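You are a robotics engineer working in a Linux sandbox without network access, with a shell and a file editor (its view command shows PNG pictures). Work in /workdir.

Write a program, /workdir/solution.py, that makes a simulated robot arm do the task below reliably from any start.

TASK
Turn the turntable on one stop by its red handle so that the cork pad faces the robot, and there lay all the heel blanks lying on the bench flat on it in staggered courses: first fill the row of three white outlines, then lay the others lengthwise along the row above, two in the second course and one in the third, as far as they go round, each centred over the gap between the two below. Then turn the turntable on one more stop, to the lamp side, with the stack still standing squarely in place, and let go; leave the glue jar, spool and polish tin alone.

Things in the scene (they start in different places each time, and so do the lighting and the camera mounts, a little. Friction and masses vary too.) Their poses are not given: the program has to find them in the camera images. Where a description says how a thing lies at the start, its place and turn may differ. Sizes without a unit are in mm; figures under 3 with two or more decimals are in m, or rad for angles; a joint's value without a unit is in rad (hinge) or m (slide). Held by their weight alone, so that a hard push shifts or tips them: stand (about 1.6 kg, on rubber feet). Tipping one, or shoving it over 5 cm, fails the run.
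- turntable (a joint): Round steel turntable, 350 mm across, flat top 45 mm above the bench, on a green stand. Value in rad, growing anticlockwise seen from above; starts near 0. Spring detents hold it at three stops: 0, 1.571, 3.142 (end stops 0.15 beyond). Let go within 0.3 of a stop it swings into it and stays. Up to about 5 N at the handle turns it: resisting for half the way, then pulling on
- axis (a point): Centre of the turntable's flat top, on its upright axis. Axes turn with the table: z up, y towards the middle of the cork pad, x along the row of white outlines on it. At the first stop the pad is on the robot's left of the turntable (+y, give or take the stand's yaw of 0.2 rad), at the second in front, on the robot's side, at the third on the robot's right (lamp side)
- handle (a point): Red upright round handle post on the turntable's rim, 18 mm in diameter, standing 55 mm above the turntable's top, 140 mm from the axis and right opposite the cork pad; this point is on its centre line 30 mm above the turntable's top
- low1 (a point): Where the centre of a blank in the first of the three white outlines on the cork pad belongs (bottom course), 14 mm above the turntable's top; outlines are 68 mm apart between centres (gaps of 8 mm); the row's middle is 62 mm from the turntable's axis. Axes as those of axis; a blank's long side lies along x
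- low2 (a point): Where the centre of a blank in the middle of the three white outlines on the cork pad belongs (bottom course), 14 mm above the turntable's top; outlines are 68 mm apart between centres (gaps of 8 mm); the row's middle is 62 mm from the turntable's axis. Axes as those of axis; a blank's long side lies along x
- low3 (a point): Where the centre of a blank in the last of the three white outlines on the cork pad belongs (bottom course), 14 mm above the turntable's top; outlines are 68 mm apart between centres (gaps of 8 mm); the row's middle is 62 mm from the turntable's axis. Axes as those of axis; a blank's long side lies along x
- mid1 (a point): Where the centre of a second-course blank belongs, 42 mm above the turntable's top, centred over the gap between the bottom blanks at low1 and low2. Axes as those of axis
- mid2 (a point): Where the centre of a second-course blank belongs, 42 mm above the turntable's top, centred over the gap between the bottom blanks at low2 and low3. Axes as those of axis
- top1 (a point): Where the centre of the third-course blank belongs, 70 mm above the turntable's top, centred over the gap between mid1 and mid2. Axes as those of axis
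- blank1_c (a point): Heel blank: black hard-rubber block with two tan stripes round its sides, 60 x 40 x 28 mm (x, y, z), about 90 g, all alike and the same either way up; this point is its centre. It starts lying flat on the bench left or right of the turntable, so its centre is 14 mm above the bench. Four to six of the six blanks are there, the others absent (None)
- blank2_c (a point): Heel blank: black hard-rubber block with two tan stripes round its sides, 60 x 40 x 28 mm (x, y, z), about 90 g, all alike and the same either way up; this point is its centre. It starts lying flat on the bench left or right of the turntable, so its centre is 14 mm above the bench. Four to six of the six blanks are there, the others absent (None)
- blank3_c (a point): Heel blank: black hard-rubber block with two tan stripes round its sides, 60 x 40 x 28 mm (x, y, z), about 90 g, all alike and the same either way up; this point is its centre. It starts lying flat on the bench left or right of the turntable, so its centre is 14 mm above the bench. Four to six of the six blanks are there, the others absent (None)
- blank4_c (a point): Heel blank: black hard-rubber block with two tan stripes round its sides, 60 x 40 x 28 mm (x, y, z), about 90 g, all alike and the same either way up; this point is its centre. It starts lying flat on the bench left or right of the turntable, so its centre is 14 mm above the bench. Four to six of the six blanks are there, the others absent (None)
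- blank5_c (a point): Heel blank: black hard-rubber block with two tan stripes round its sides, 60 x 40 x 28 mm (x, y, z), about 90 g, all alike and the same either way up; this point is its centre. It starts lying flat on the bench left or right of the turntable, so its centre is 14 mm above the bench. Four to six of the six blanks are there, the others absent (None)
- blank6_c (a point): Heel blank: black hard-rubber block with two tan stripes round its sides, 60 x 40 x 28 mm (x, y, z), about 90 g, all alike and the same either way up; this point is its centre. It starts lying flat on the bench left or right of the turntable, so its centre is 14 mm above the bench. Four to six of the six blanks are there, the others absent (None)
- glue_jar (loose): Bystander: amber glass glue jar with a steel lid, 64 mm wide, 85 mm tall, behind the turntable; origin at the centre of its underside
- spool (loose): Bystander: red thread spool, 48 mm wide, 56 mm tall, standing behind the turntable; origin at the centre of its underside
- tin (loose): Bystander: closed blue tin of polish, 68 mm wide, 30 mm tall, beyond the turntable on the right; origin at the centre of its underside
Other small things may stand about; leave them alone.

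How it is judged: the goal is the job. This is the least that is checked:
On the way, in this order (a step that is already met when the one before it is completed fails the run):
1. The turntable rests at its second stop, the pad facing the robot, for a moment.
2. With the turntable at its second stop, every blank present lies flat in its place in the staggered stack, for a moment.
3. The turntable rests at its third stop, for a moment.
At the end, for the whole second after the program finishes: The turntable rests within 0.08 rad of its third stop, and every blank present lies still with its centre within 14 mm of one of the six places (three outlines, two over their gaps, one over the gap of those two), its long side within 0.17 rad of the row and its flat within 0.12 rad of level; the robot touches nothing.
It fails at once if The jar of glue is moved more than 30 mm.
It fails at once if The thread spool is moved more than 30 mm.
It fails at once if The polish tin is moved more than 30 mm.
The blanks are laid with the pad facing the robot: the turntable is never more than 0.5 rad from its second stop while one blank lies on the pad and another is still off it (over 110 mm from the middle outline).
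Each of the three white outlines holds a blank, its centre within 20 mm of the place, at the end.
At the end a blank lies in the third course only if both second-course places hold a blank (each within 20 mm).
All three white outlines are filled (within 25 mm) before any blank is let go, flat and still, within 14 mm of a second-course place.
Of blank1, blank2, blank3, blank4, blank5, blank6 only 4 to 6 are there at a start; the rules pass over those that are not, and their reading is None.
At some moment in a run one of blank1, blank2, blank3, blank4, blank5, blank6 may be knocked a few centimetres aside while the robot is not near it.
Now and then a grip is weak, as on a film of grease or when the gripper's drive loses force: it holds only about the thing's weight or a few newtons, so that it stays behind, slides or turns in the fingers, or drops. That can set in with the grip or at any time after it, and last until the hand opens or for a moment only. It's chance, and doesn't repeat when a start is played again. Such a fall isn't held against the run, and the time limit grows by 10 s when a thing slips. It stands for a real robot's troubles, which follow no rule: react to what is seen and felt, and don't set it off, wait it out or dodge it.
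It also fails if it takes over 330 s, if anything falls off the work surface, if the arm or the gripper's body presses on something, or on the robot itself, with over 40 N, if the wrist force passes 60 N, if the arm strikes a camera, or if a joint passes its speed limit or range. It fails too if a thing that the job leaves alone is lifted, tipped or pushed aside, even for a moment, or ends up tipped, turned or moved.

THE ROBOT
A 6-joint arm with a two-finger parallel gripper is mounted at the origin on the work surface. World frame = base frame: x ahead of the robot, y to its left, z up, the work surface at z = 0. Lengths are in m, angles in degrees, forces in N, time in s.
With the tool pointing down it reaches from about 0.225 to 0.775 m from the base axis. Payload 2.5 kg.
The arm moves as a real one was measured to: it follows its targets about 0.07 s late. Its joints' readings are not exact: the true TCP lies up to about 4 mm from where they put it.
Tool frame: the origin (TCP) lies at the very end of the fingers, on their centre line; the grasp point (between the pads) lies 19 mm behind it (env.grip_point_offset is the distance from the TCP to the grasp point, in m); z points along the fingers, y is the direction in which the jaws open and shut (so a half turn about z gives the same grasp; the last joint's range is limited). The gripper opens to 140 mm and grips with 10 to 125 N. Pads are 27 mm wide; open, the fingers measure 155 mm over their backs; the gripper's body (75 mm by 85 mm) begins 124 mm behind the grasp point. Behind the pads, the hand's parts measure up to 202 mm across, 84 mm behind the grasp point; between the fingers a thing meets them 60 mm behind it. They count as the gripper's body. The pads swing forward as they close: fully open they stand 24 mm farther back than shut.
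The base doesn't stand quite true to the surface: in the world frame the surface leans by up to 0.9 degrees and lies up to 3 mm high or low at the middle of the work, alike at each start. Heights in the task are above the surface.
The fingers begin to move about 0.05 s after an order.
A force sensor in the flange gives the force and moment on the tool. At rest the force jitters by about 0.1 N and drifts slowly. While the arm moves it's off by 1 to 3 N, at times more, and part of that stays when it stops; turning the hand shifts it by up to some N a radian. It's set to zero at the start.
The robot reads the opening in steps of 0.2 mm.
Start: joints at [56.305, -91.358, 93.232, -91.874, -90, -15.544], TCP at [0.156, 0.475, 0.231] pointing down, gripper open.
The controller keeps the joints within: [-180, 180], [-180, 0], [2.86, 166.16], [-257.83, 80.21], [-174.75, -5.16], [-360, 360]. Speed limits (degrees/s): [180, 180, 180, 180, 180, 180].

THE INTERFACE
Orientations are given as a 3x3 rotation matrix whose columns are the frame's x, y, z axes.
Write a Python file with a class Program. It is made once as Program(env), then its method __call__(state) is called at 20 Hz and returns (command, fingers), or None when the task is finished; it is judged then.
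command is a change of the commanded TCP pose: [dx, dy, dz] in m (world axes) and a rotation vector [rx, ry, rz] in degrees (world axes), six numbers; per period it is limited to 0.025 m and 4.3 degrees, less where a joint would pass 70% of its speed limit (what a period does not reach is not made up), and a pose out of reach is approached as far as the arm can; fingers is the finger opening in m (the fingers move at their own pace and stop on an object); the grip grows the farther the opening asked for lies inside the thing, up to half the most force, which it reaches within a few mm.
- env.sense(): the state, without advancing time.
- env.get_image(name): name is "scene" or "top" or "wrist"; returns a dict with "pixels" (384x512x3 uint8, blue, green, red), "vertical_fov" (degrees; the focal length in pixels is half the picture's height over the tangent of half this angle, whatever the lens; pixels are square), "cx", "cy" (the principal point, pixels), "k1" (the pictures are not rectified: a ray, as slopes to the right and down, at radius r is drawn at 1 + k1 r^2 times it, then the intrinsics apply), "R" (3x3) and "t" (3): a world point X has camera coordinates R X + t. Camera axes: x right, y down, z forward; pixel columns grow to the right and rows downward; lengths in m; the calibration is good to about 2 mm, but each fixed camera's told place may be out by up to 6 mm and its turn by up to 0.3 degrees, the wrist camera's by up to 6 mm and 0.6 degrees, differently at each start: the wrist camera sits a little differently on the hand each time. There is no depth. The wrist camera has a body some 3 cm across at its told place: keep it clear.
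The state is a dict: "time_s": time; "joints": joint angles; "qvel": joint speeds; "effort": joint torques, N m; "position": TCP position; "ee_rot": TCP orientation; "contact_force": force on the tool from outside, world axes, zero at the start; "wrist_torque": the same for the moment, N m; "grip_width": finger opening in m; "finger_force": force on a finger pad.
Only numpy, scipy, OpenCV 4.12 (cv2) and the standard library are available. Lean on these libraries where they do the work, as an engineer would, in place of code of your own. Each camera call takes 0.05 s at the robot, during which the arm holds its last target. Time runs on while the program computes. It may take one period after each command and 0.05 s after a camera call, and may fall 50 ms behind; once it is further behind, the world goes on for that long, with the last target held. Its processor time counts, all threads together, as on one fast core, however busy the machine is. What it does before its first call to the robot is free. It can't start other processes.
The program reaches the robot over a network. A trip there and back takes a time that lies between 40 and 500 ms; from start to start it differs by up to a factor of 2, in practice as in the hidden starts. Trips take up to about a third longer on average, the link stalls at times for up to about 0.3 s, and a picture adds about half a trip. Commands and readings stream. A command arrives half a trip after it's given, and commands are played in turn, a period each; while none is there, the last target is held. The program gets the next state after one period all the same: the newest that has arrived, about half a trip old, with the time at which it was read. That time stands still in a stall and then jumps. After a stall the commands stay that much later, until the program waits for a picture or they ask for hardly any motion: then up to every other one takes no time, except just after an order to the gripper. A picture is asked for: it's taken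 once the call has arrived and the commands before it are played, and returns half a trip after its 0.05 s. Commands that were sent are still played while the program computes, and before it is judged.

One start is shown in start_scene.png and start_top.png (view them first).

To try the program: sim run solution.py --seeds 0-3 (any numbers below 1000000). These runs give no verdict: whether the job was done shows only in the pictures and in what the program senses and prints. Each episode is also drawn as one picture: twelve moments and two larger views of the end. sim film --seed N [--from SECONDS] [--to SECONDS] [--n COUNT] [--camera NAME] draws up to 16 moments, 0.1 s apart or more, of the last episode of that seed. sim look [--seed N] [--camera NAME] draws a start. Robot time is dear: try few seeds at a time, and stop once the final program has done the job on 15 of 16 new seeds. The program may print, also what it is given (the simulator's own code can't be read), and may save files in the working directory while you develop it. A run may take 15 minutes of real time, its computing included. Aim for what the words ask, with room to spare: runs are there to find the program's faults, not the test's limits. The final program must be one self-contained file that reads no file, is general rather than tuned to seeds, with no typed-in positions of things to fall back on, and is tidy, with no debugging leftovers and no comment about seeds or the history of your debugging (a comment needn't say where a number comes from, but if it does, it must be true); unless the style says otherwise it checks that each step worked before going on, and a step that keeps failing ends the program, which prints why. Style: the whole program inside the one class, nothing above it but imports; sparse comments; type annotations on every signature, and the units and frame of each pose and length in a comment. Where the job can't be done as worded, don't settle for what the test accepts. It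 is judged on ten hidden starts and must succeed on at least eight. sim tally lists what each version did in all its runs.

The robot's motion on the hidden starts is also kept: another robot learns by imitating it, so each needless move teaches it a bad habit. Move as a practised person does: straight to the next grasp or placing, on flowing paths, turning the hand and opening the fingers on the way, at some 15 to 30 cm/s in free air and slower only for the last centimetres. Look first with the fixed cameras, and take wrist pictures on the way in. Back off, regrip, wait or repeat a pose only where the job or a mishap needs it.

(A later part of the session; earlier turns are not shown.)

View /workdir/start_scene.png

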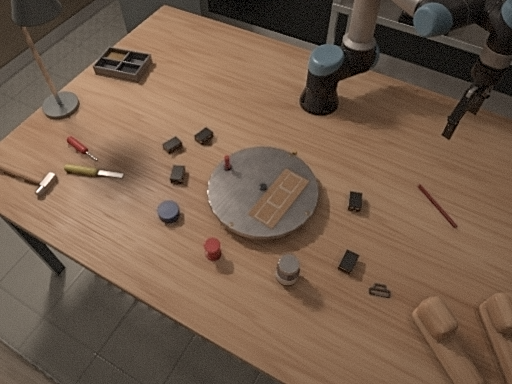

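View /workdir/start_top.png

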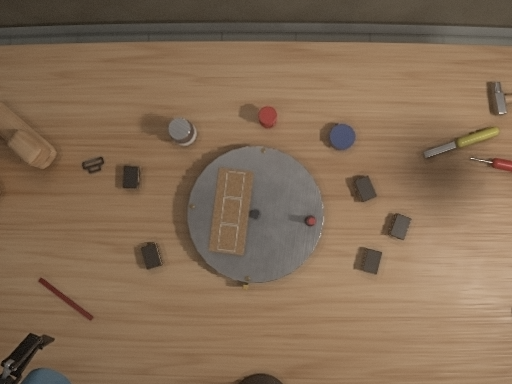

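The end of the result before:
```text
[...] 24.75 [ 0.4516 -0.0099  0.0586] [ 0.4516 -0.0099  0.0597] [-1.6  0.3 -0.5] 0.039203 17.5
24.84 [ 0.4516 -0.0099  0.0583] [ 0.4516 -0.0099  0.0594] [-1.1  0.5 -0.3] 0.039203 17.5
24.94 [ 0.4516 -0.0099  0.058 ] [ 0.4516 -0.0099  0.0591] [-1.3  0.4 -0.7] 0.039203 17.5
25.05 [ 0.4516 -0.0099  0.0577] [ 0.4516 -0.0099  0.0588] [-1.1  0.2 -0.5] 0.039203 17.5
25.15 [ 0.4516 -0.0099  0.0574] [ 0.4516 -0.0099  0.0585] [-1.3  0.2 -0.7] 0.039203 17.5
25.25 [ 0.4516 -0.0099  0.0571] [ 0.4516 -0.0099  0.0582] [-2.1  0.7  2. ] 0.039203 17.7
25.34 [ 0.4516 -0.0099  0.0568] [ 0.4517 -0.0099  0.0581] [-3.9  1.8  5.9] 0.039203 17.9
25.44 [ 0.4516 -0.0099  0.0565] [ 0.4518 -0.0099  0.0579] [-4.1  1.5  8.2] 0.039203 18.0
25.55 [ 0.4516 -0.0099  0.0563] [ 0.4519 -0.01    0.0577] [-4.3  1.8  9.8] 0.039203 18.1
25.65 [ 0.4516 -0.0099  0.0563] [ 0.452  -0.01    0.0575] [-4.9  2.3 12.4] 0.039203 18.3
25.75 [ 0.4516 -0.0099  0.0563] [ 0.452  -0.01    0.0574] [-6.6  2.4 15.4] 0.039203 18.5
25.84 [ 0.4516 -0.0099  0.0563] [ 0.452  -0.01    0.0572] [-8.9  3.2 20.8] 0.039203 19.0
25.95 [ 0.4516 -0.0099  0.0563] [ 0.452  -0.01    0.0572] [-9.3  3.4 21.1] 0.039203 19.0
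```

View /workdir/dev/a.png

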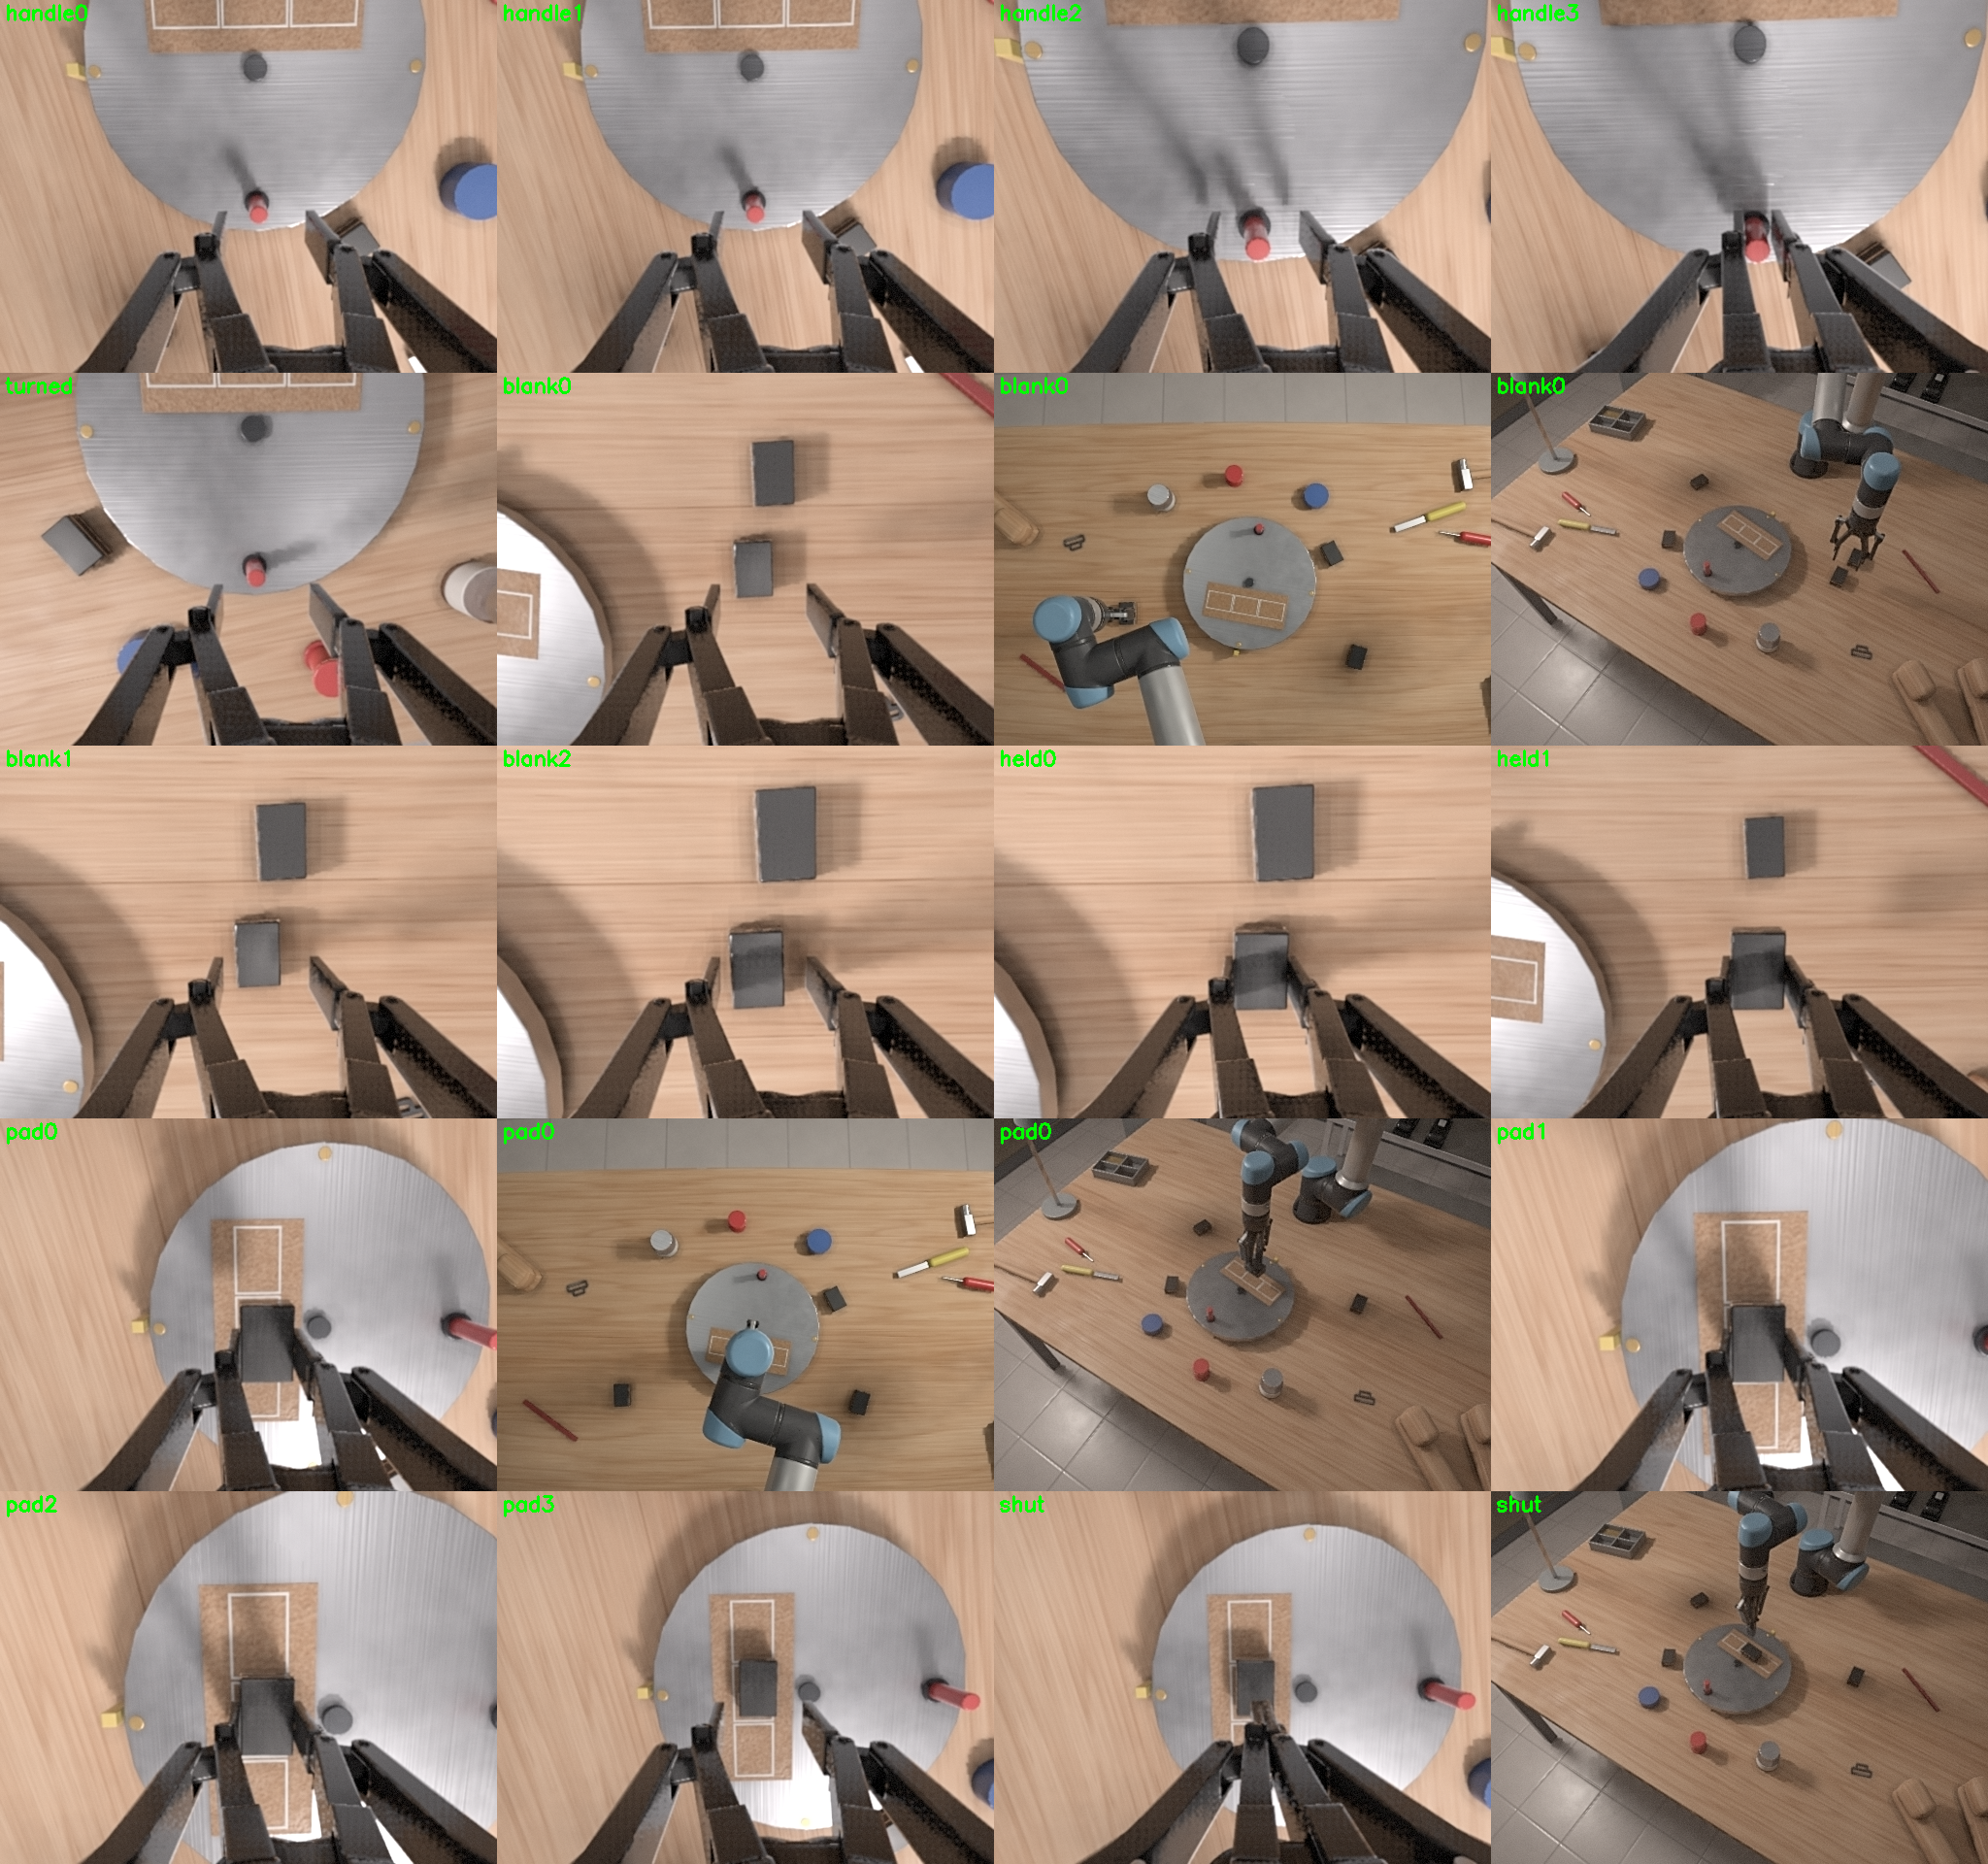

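```bash
cd /workdir; cat > dev/touch.py <<'E'
import sys; sys.path.insert(0,'/workdir/dev')
from explore import *
import explore
class Program(explore.Program):
    def __call__(s, st):
        s.st=st
        r=next(s.g,None)
        if r is None: pickle.dump(s.im,open(f'/workdir/dev/touch{s.id}.pkl','wb'))
        return r
    def run(s):
        s.p=s.st['position'].copy(); s.psi=np.arctan2(s.st['ee_rot'][1,0],s.st['ee_rot'][0,0])
        c=s.pic('top','start'); ax,an,*_=table(c); B=blanks(c,ax); s.id=int(an*1000); s.pic('scene','start')
        B=B[np.abs(B[:,1])<.42]; B=B[np.argsort(-B[:,1])]
        pts=[(b[0],b[1],.028,np.radians(b[2])) for b in B if b[1]>0]+[(ax[0]-.07,ax[1]+.06,.045,np.pi/2),(ax[0]-.07,ax[1]-.06,.045,np.pi/2),(.28,0,0,.7)]+[(b[0],b[1],.028,np.radians(b[2])) for b in B if b[1]<0]
        for x,y,h,psi in pts:
            s.w=.06
            yield from s.go([x,y,.12],psi); s.pic('wrist','over'); s.w=0
            yield from s.go([x,y,h+.02]); yield from s.wait(4); yield from s.go([x,y,h+.008+(-.012*y if y>0 else 0)]); yield from s.wait(10)
            f0=s.st['contact_force'][2]; L=[]
            for i in range(140):
                yield s.step(s.p-[0,0,.00018],s.psi)
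                L.append((s.st['position'][2],s.st['contact_force'][2]-f0))
                if L[-1][1]>2.5: break
            print('[%.4f,%.4f,%.3f,%.2f],'%(x,y,h,(L[-1][0]-h)*1000),'#',i,round(L[-1][1],1))
            yield from s.go([x,y,.12])
E
sim run dev/touch.py --seeds 5-6
```

```text
seed 5: ran (36.91 s)
  peaks (forces smoothed over 0.04 s; joint_speed as a share of its limit): {'wrist_N': 16.7, 'joint_speed': 0.5}
  printed:
    [0.4130,0.2760,0.028,-2.21], # 41 6.5
    [0.4280,0.0400,0.045,1.37], # 36 4.1
    [0.4280,-0.0800,0.045,3.08], # 31 2.8
    [0.2800,0.0000,0.000,1.31], # 39 7.0
    [0.4555,-0.2407,0.028,5.11], # 18 4.1
    [0.3846,-0.3357,0.028,6.50], # 10 3.1
    [0.5472,-0.3443,0.028,6.85], # 9 3.5
seed 6: ran (53.69 s, 0.07 s of it while the program computed)
  peaks (forces smoothed over 0.04 s; joint_speed as a share of its limit): {'wrist_N': 21.98, 'joint_speed': 0.52}
  printed:
    [0.4250,0.3201,0.028,-2.70], # 40 2.7
    [0.6352,0.3172,0.028,-2.30], # 40 3.2
    [0.3280,0.3066,0.028,-2.70], # 43 7.3
    [0.4320,0.0320,0.045,1.47], # 36 4.5
    [0.4320,-0.0880,0.045,3.19], # 29 3.3
    [0.2800,0.0000,0.000,1.32], # 39 6.9
    [0.6290,-0.2890,0.028,-16.30], # 139 -0.1
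    [0.3398,-0.2994,0.028,5.83], # 14 6.0
seed 5 drawn, picture: /workdir/pics/film_15_5.png
seed 6 drawn, picture: /workdir/pics/film_15_6.png
2 run
```

```bash
cd /workdir; ls dev/*.pkl; cat > dev/v.py <<'E'
from lib import *
import glob
A=np.array([[0.4130,0.2760,0.028,-2.21],[0.4280,0.0400,0.045,1.37],[0.4280,-0.0800,0.045,3.08],[0.2800,0.0000,0.000,1.31],[0.4555,-0.2407,0.028,5.11],[0.3846,-0.3357,0.028,6.50],[0.5472,-0.3443,0.028,6.85],[0.4250,0.3201,0.028,-2.70],[0.6352,0.3172,0.028,-2.30],[0.3280,0.3066,0.028,-2.70],[0.4320,0.0320,0.045,1.47],[0.4320,-0.0880,0.045,3.19],[0.3398,-0.2994,0.028,5.83]])
M=np.c_[np.ones(len(A)),A[:,:2]];k=np.linalg.lstsq(M,A[:,3],rcond=None)[0];print(k,(M@k-A[:,3]).round(2))
o=[c['pixels'] for f in sorted(glob.glob('dev/touch*.pkl')) for c in pickle.load(open(f,'rb')) if c['name']!='scene']
while len(o)%4: o.append(o[0]*0)
cv2.imwrite('dev/a.png',np.vstack([np.hstack(o[i:i+4]) for i in range(0,len(o),4)]))
E
python3 dev/v.py
```

View /workdir/dev/a.png

View /workdir/pics/film_15_6.png

```text
dev/ex.pkl
dev/s0.pkl
dev/s1.pkl
dev/s10.pkl
dev/s11.pkl
dev/s2.pkl
dev/s3.pkl
dev/s4.pkl
dev/s5.pkl
dev/s6.pkl
dev/s7.pkl
dev/s8.pkl
dev/s9.pkl
dev/touch1469.pkl
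dev/touch1532.pkl
[  0.90754496   2.10637114 -14.10877255] [ 0.09 -0.13 -0.14  0.19  0.15 -0.05  0.07 -0.01  0.07 -0.03 -0.1  -0.13
  0.02]
```

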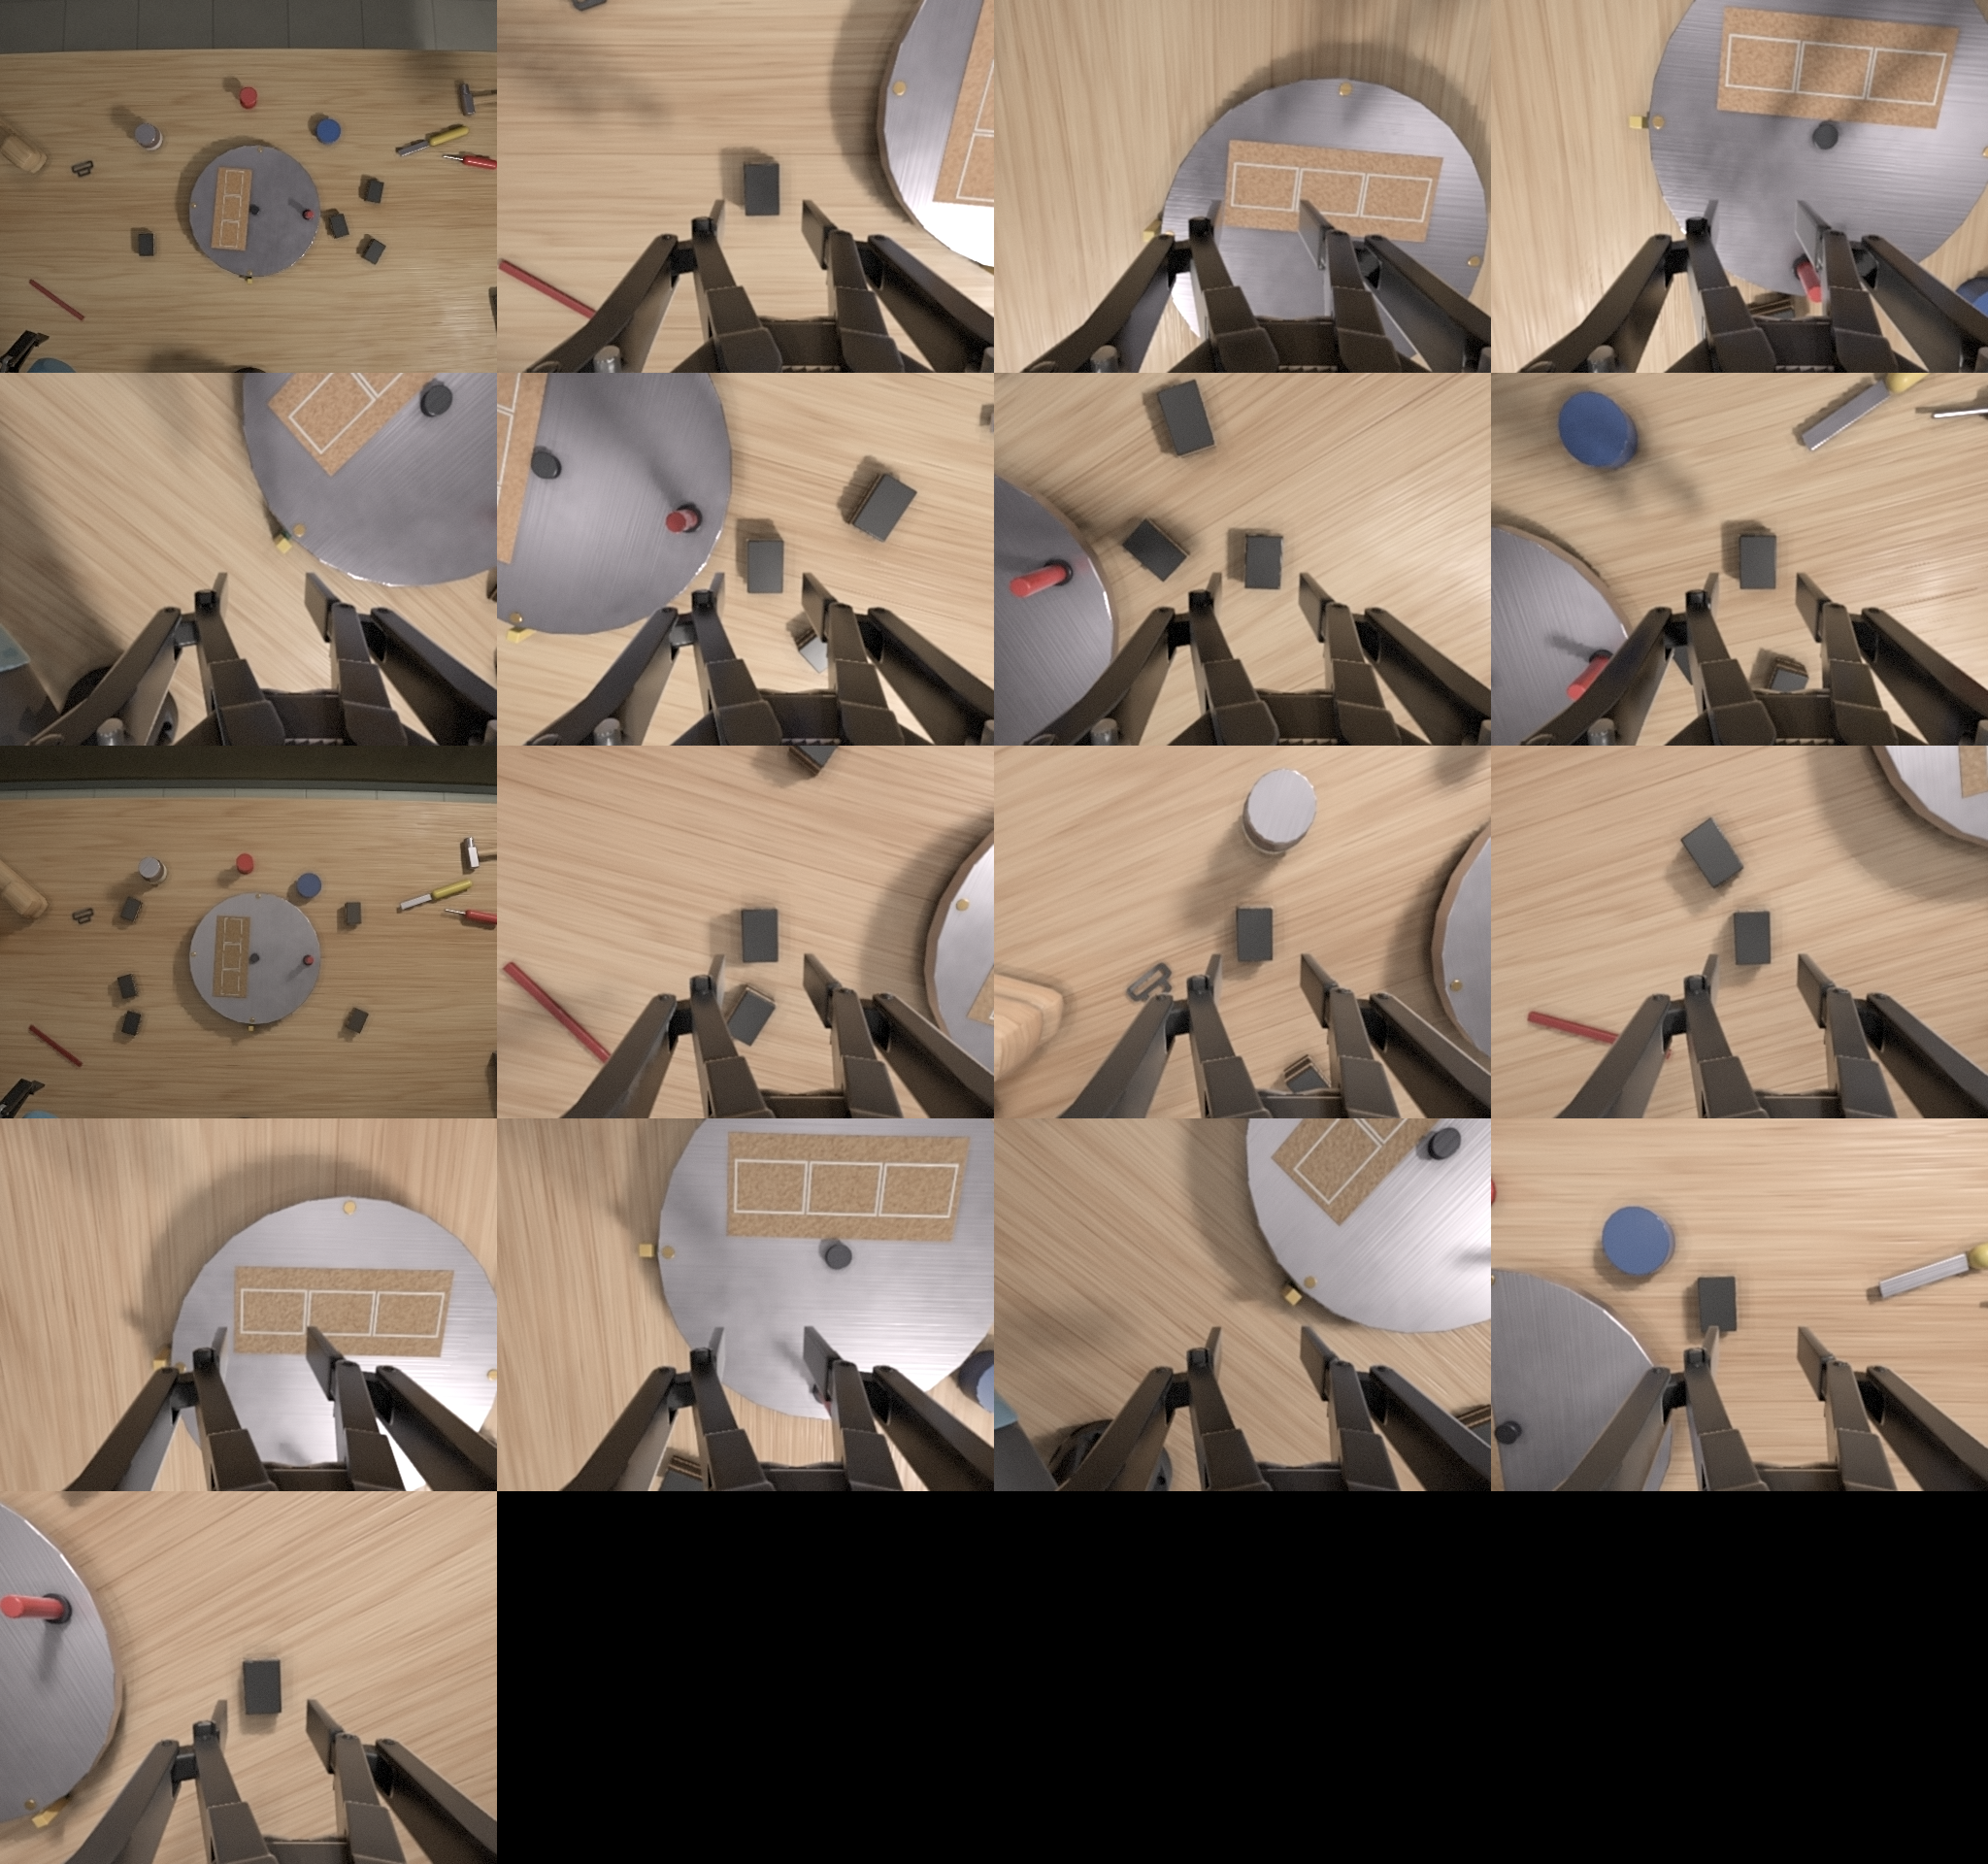

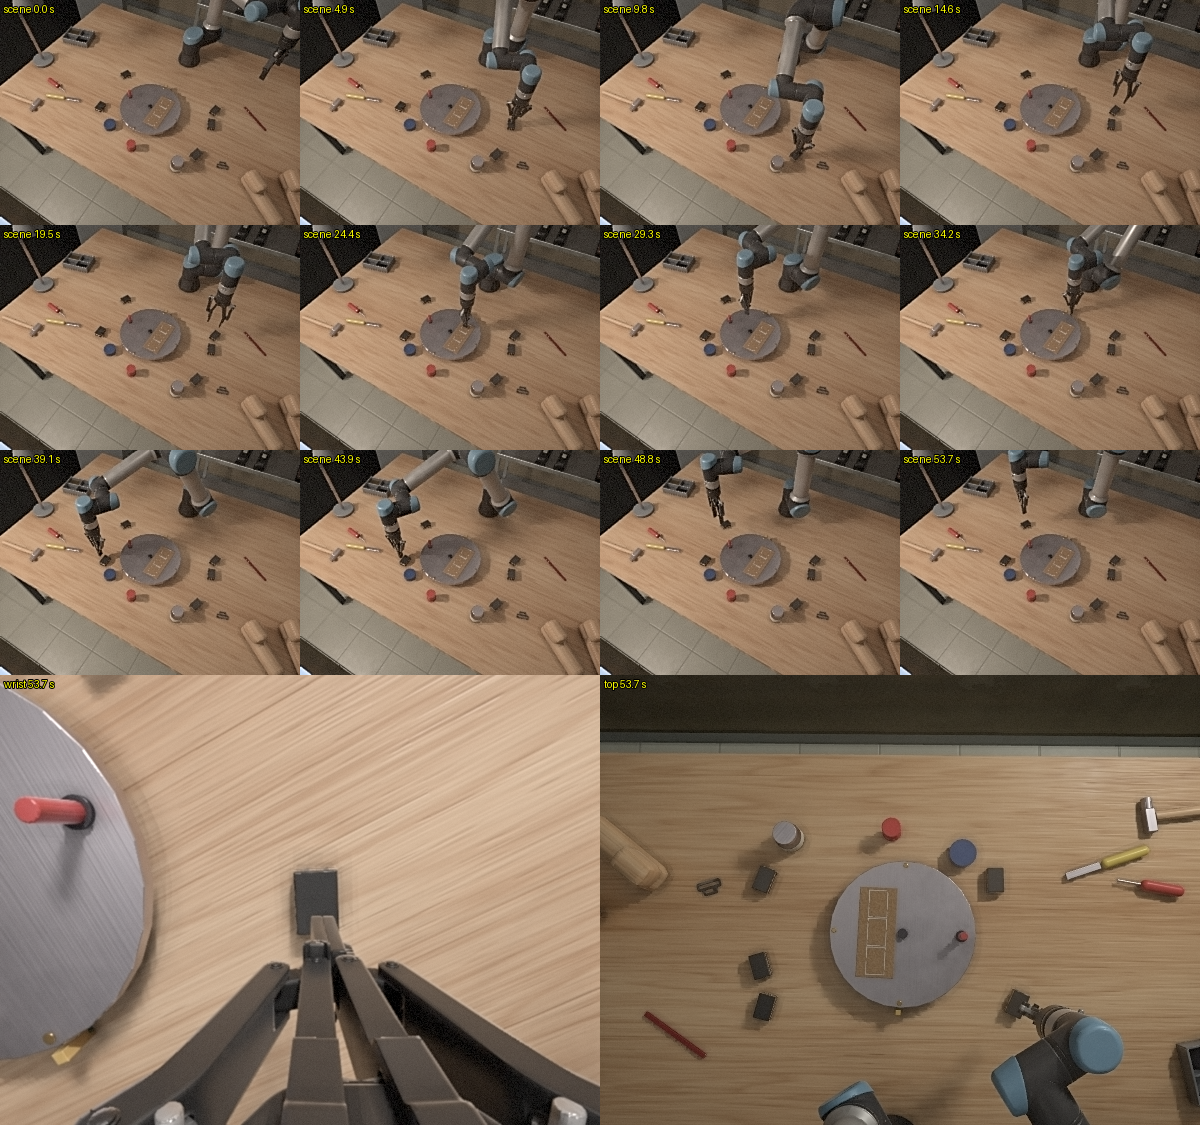

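```bash
cd /workdir; cat > dev/v.py <<'E'
from lib import *
A=pickle.load(open('dev/touch1469.pkl','rb'));B=pickle.load(open('dev/touch1532.pkl','rb'));log,E=pickle.load(open('dev/ex.pkl','rb'))
o=[]
for c in (A[0],A[7],B[0],B[3],E[7],E[13],E[18]):
    im=c['pixels'].astype(np.float32); Y=im@np.float32([.114,.587,.299]); ch=cv2.GaussianBlur(im[...,2]-im[...,0],(0,0),.8)
    s=ch/(cv2.GaussianBlur(Y,(0,0),1.8)+3)
    sl=np.s_[80:330,100:420]
    o.append(cv2.resize(np.vstack([c['pixels'][sl],cv2.applyColorMap(np.clip((s[sl]+.1)*300,0,255).astype(np.uint8),cv2.COLORMAP_TURBO)]),None,fx=1.55,fy=1.55))
    print(np.median(s),np.median(Y))
o.append(o[0]*0)
cv2.imwrite('dev/a.png',np.vstack([np.hstack(o[:4]),np.hstack(o[4:])]))
c=B[6];im=rect(c,.047,.3,.7,-.22,.18,.0004)
for i in range(0,1000,50): im[i,:15]=0;im[:15,i]=0
cv2.imwrite('dev/b.png',np.hstack([im,cv2.resize(E[12]['pixels'][140:340,170:370],(1000,im.shape[0]),interpolation=cv2.INTER_CUBIC)]))
E
python3 dev/v.py
```

View /workdir/dev/a.png

View /workdir/dev/b.png

```text
0.39814907 113.201
0.30302173 159.995
0.43815356 111.16901
0.32279614 167.675
0.42907047 132.772
0.30803335 170.202
0.31864172 164.6815
```

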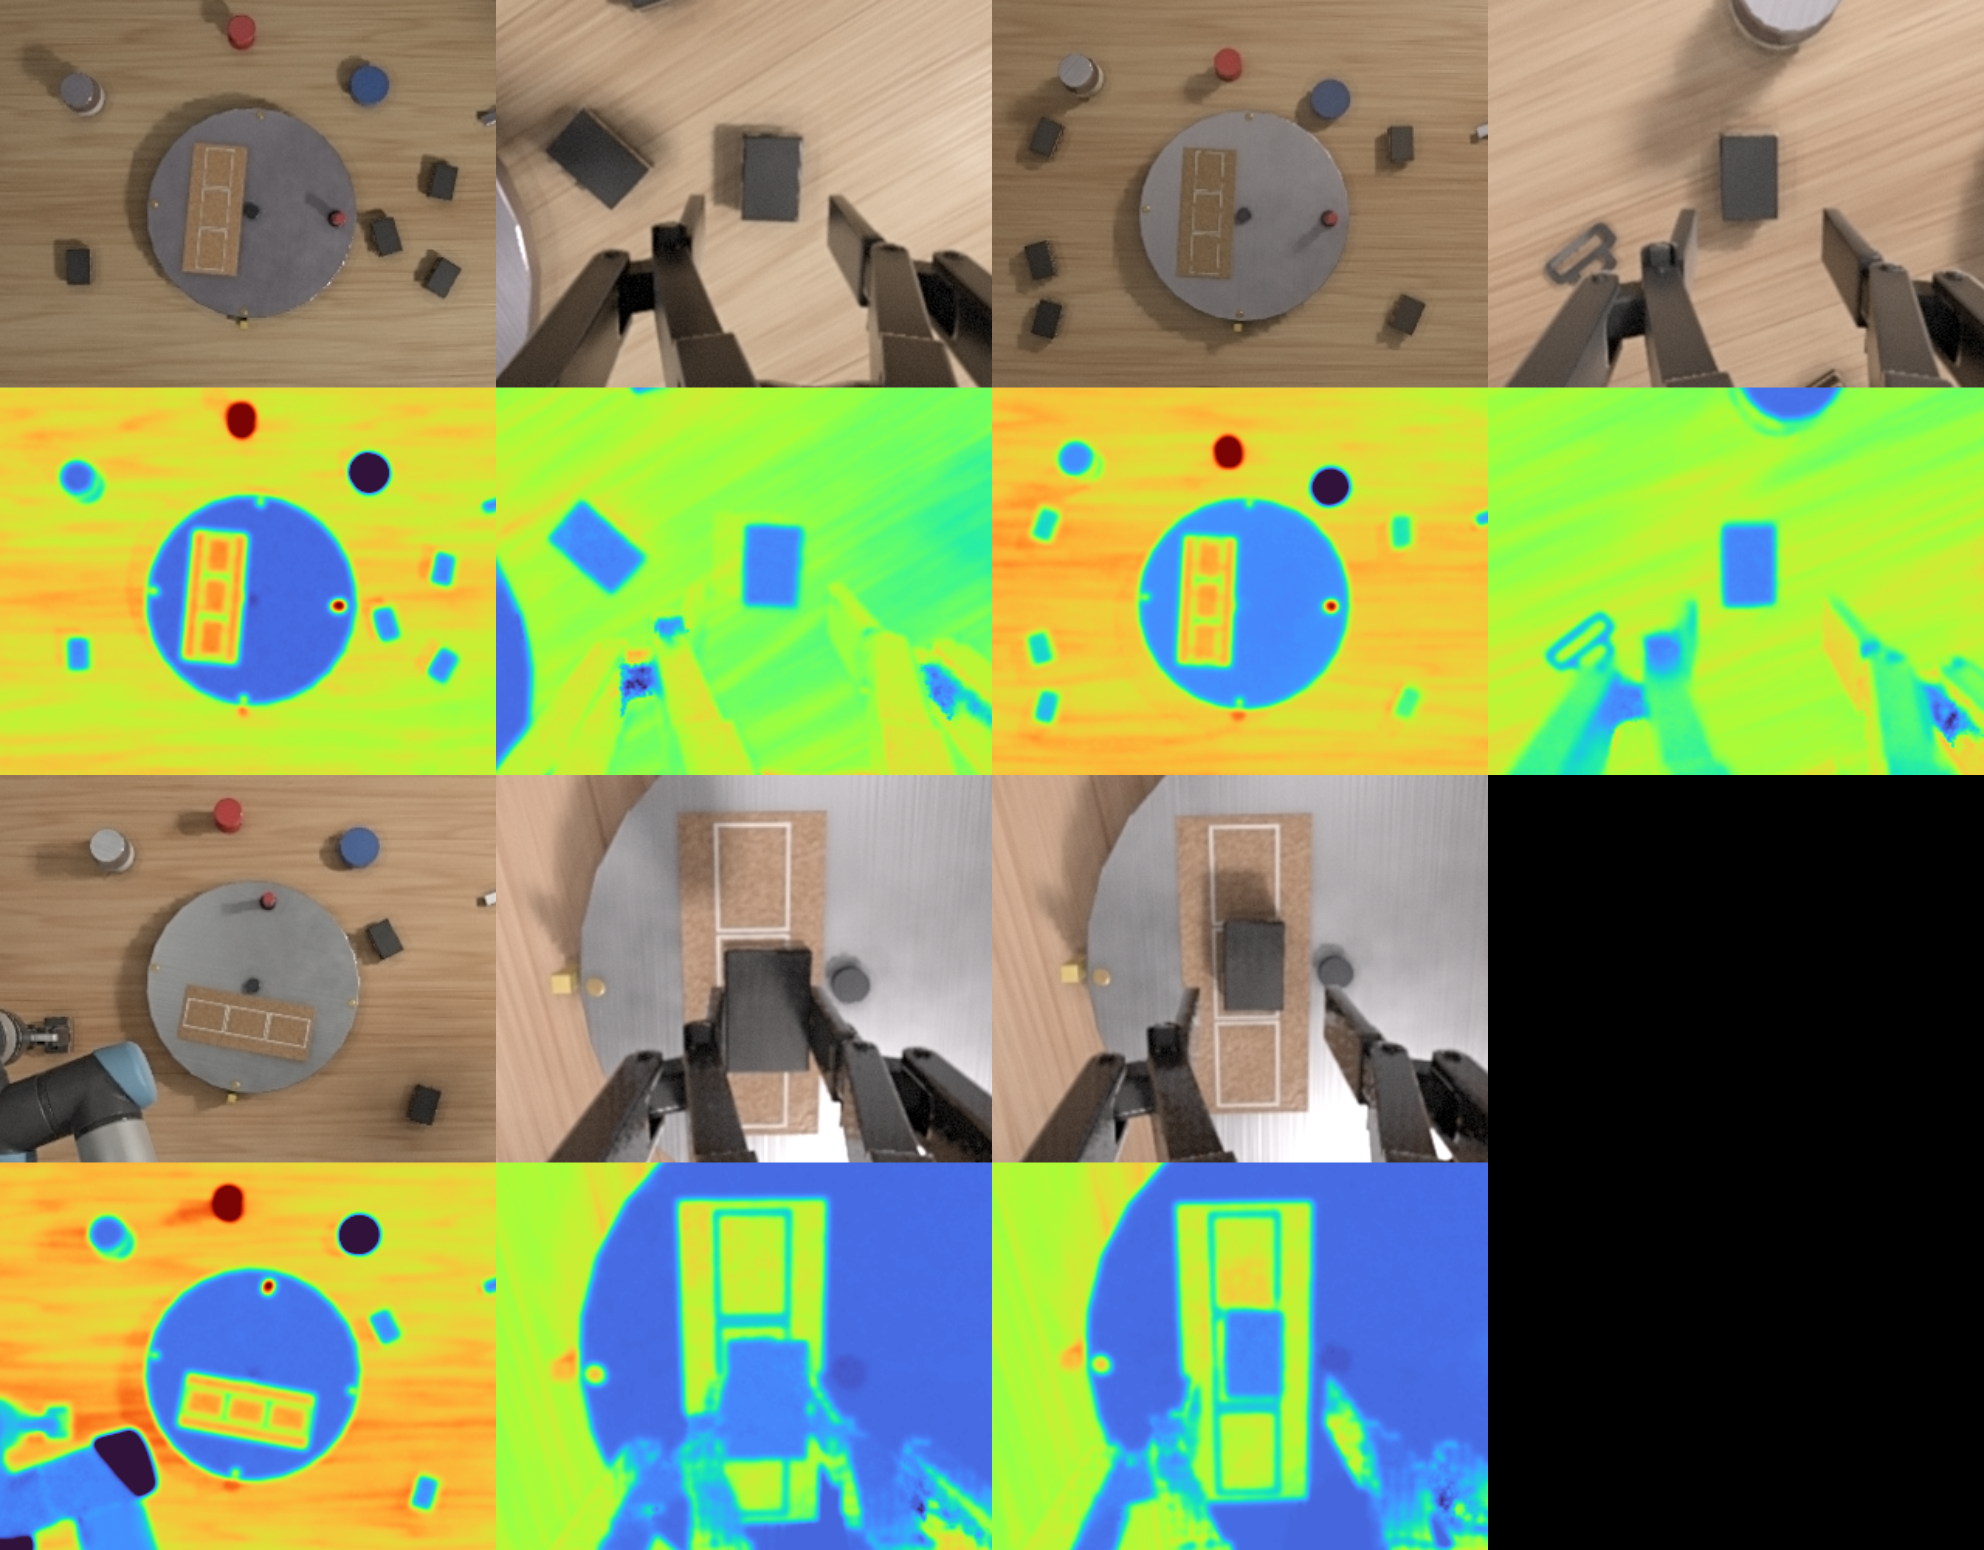

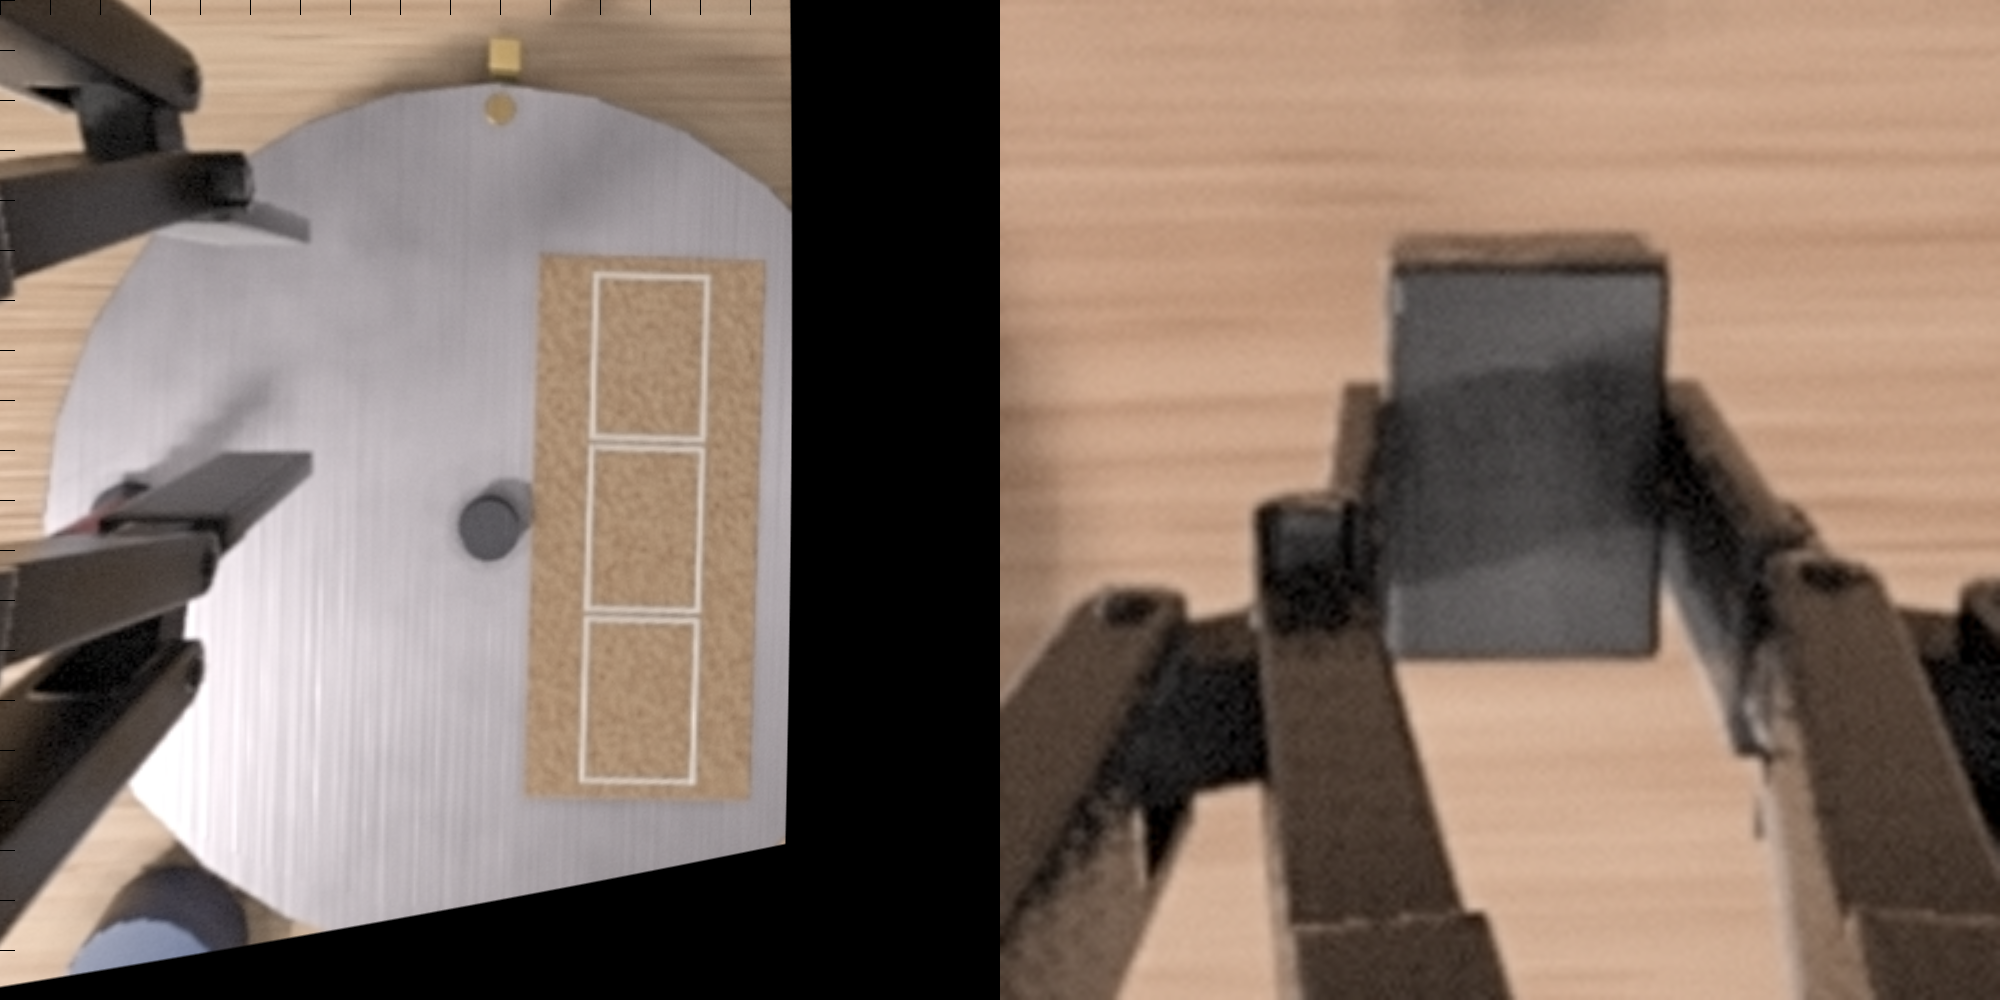

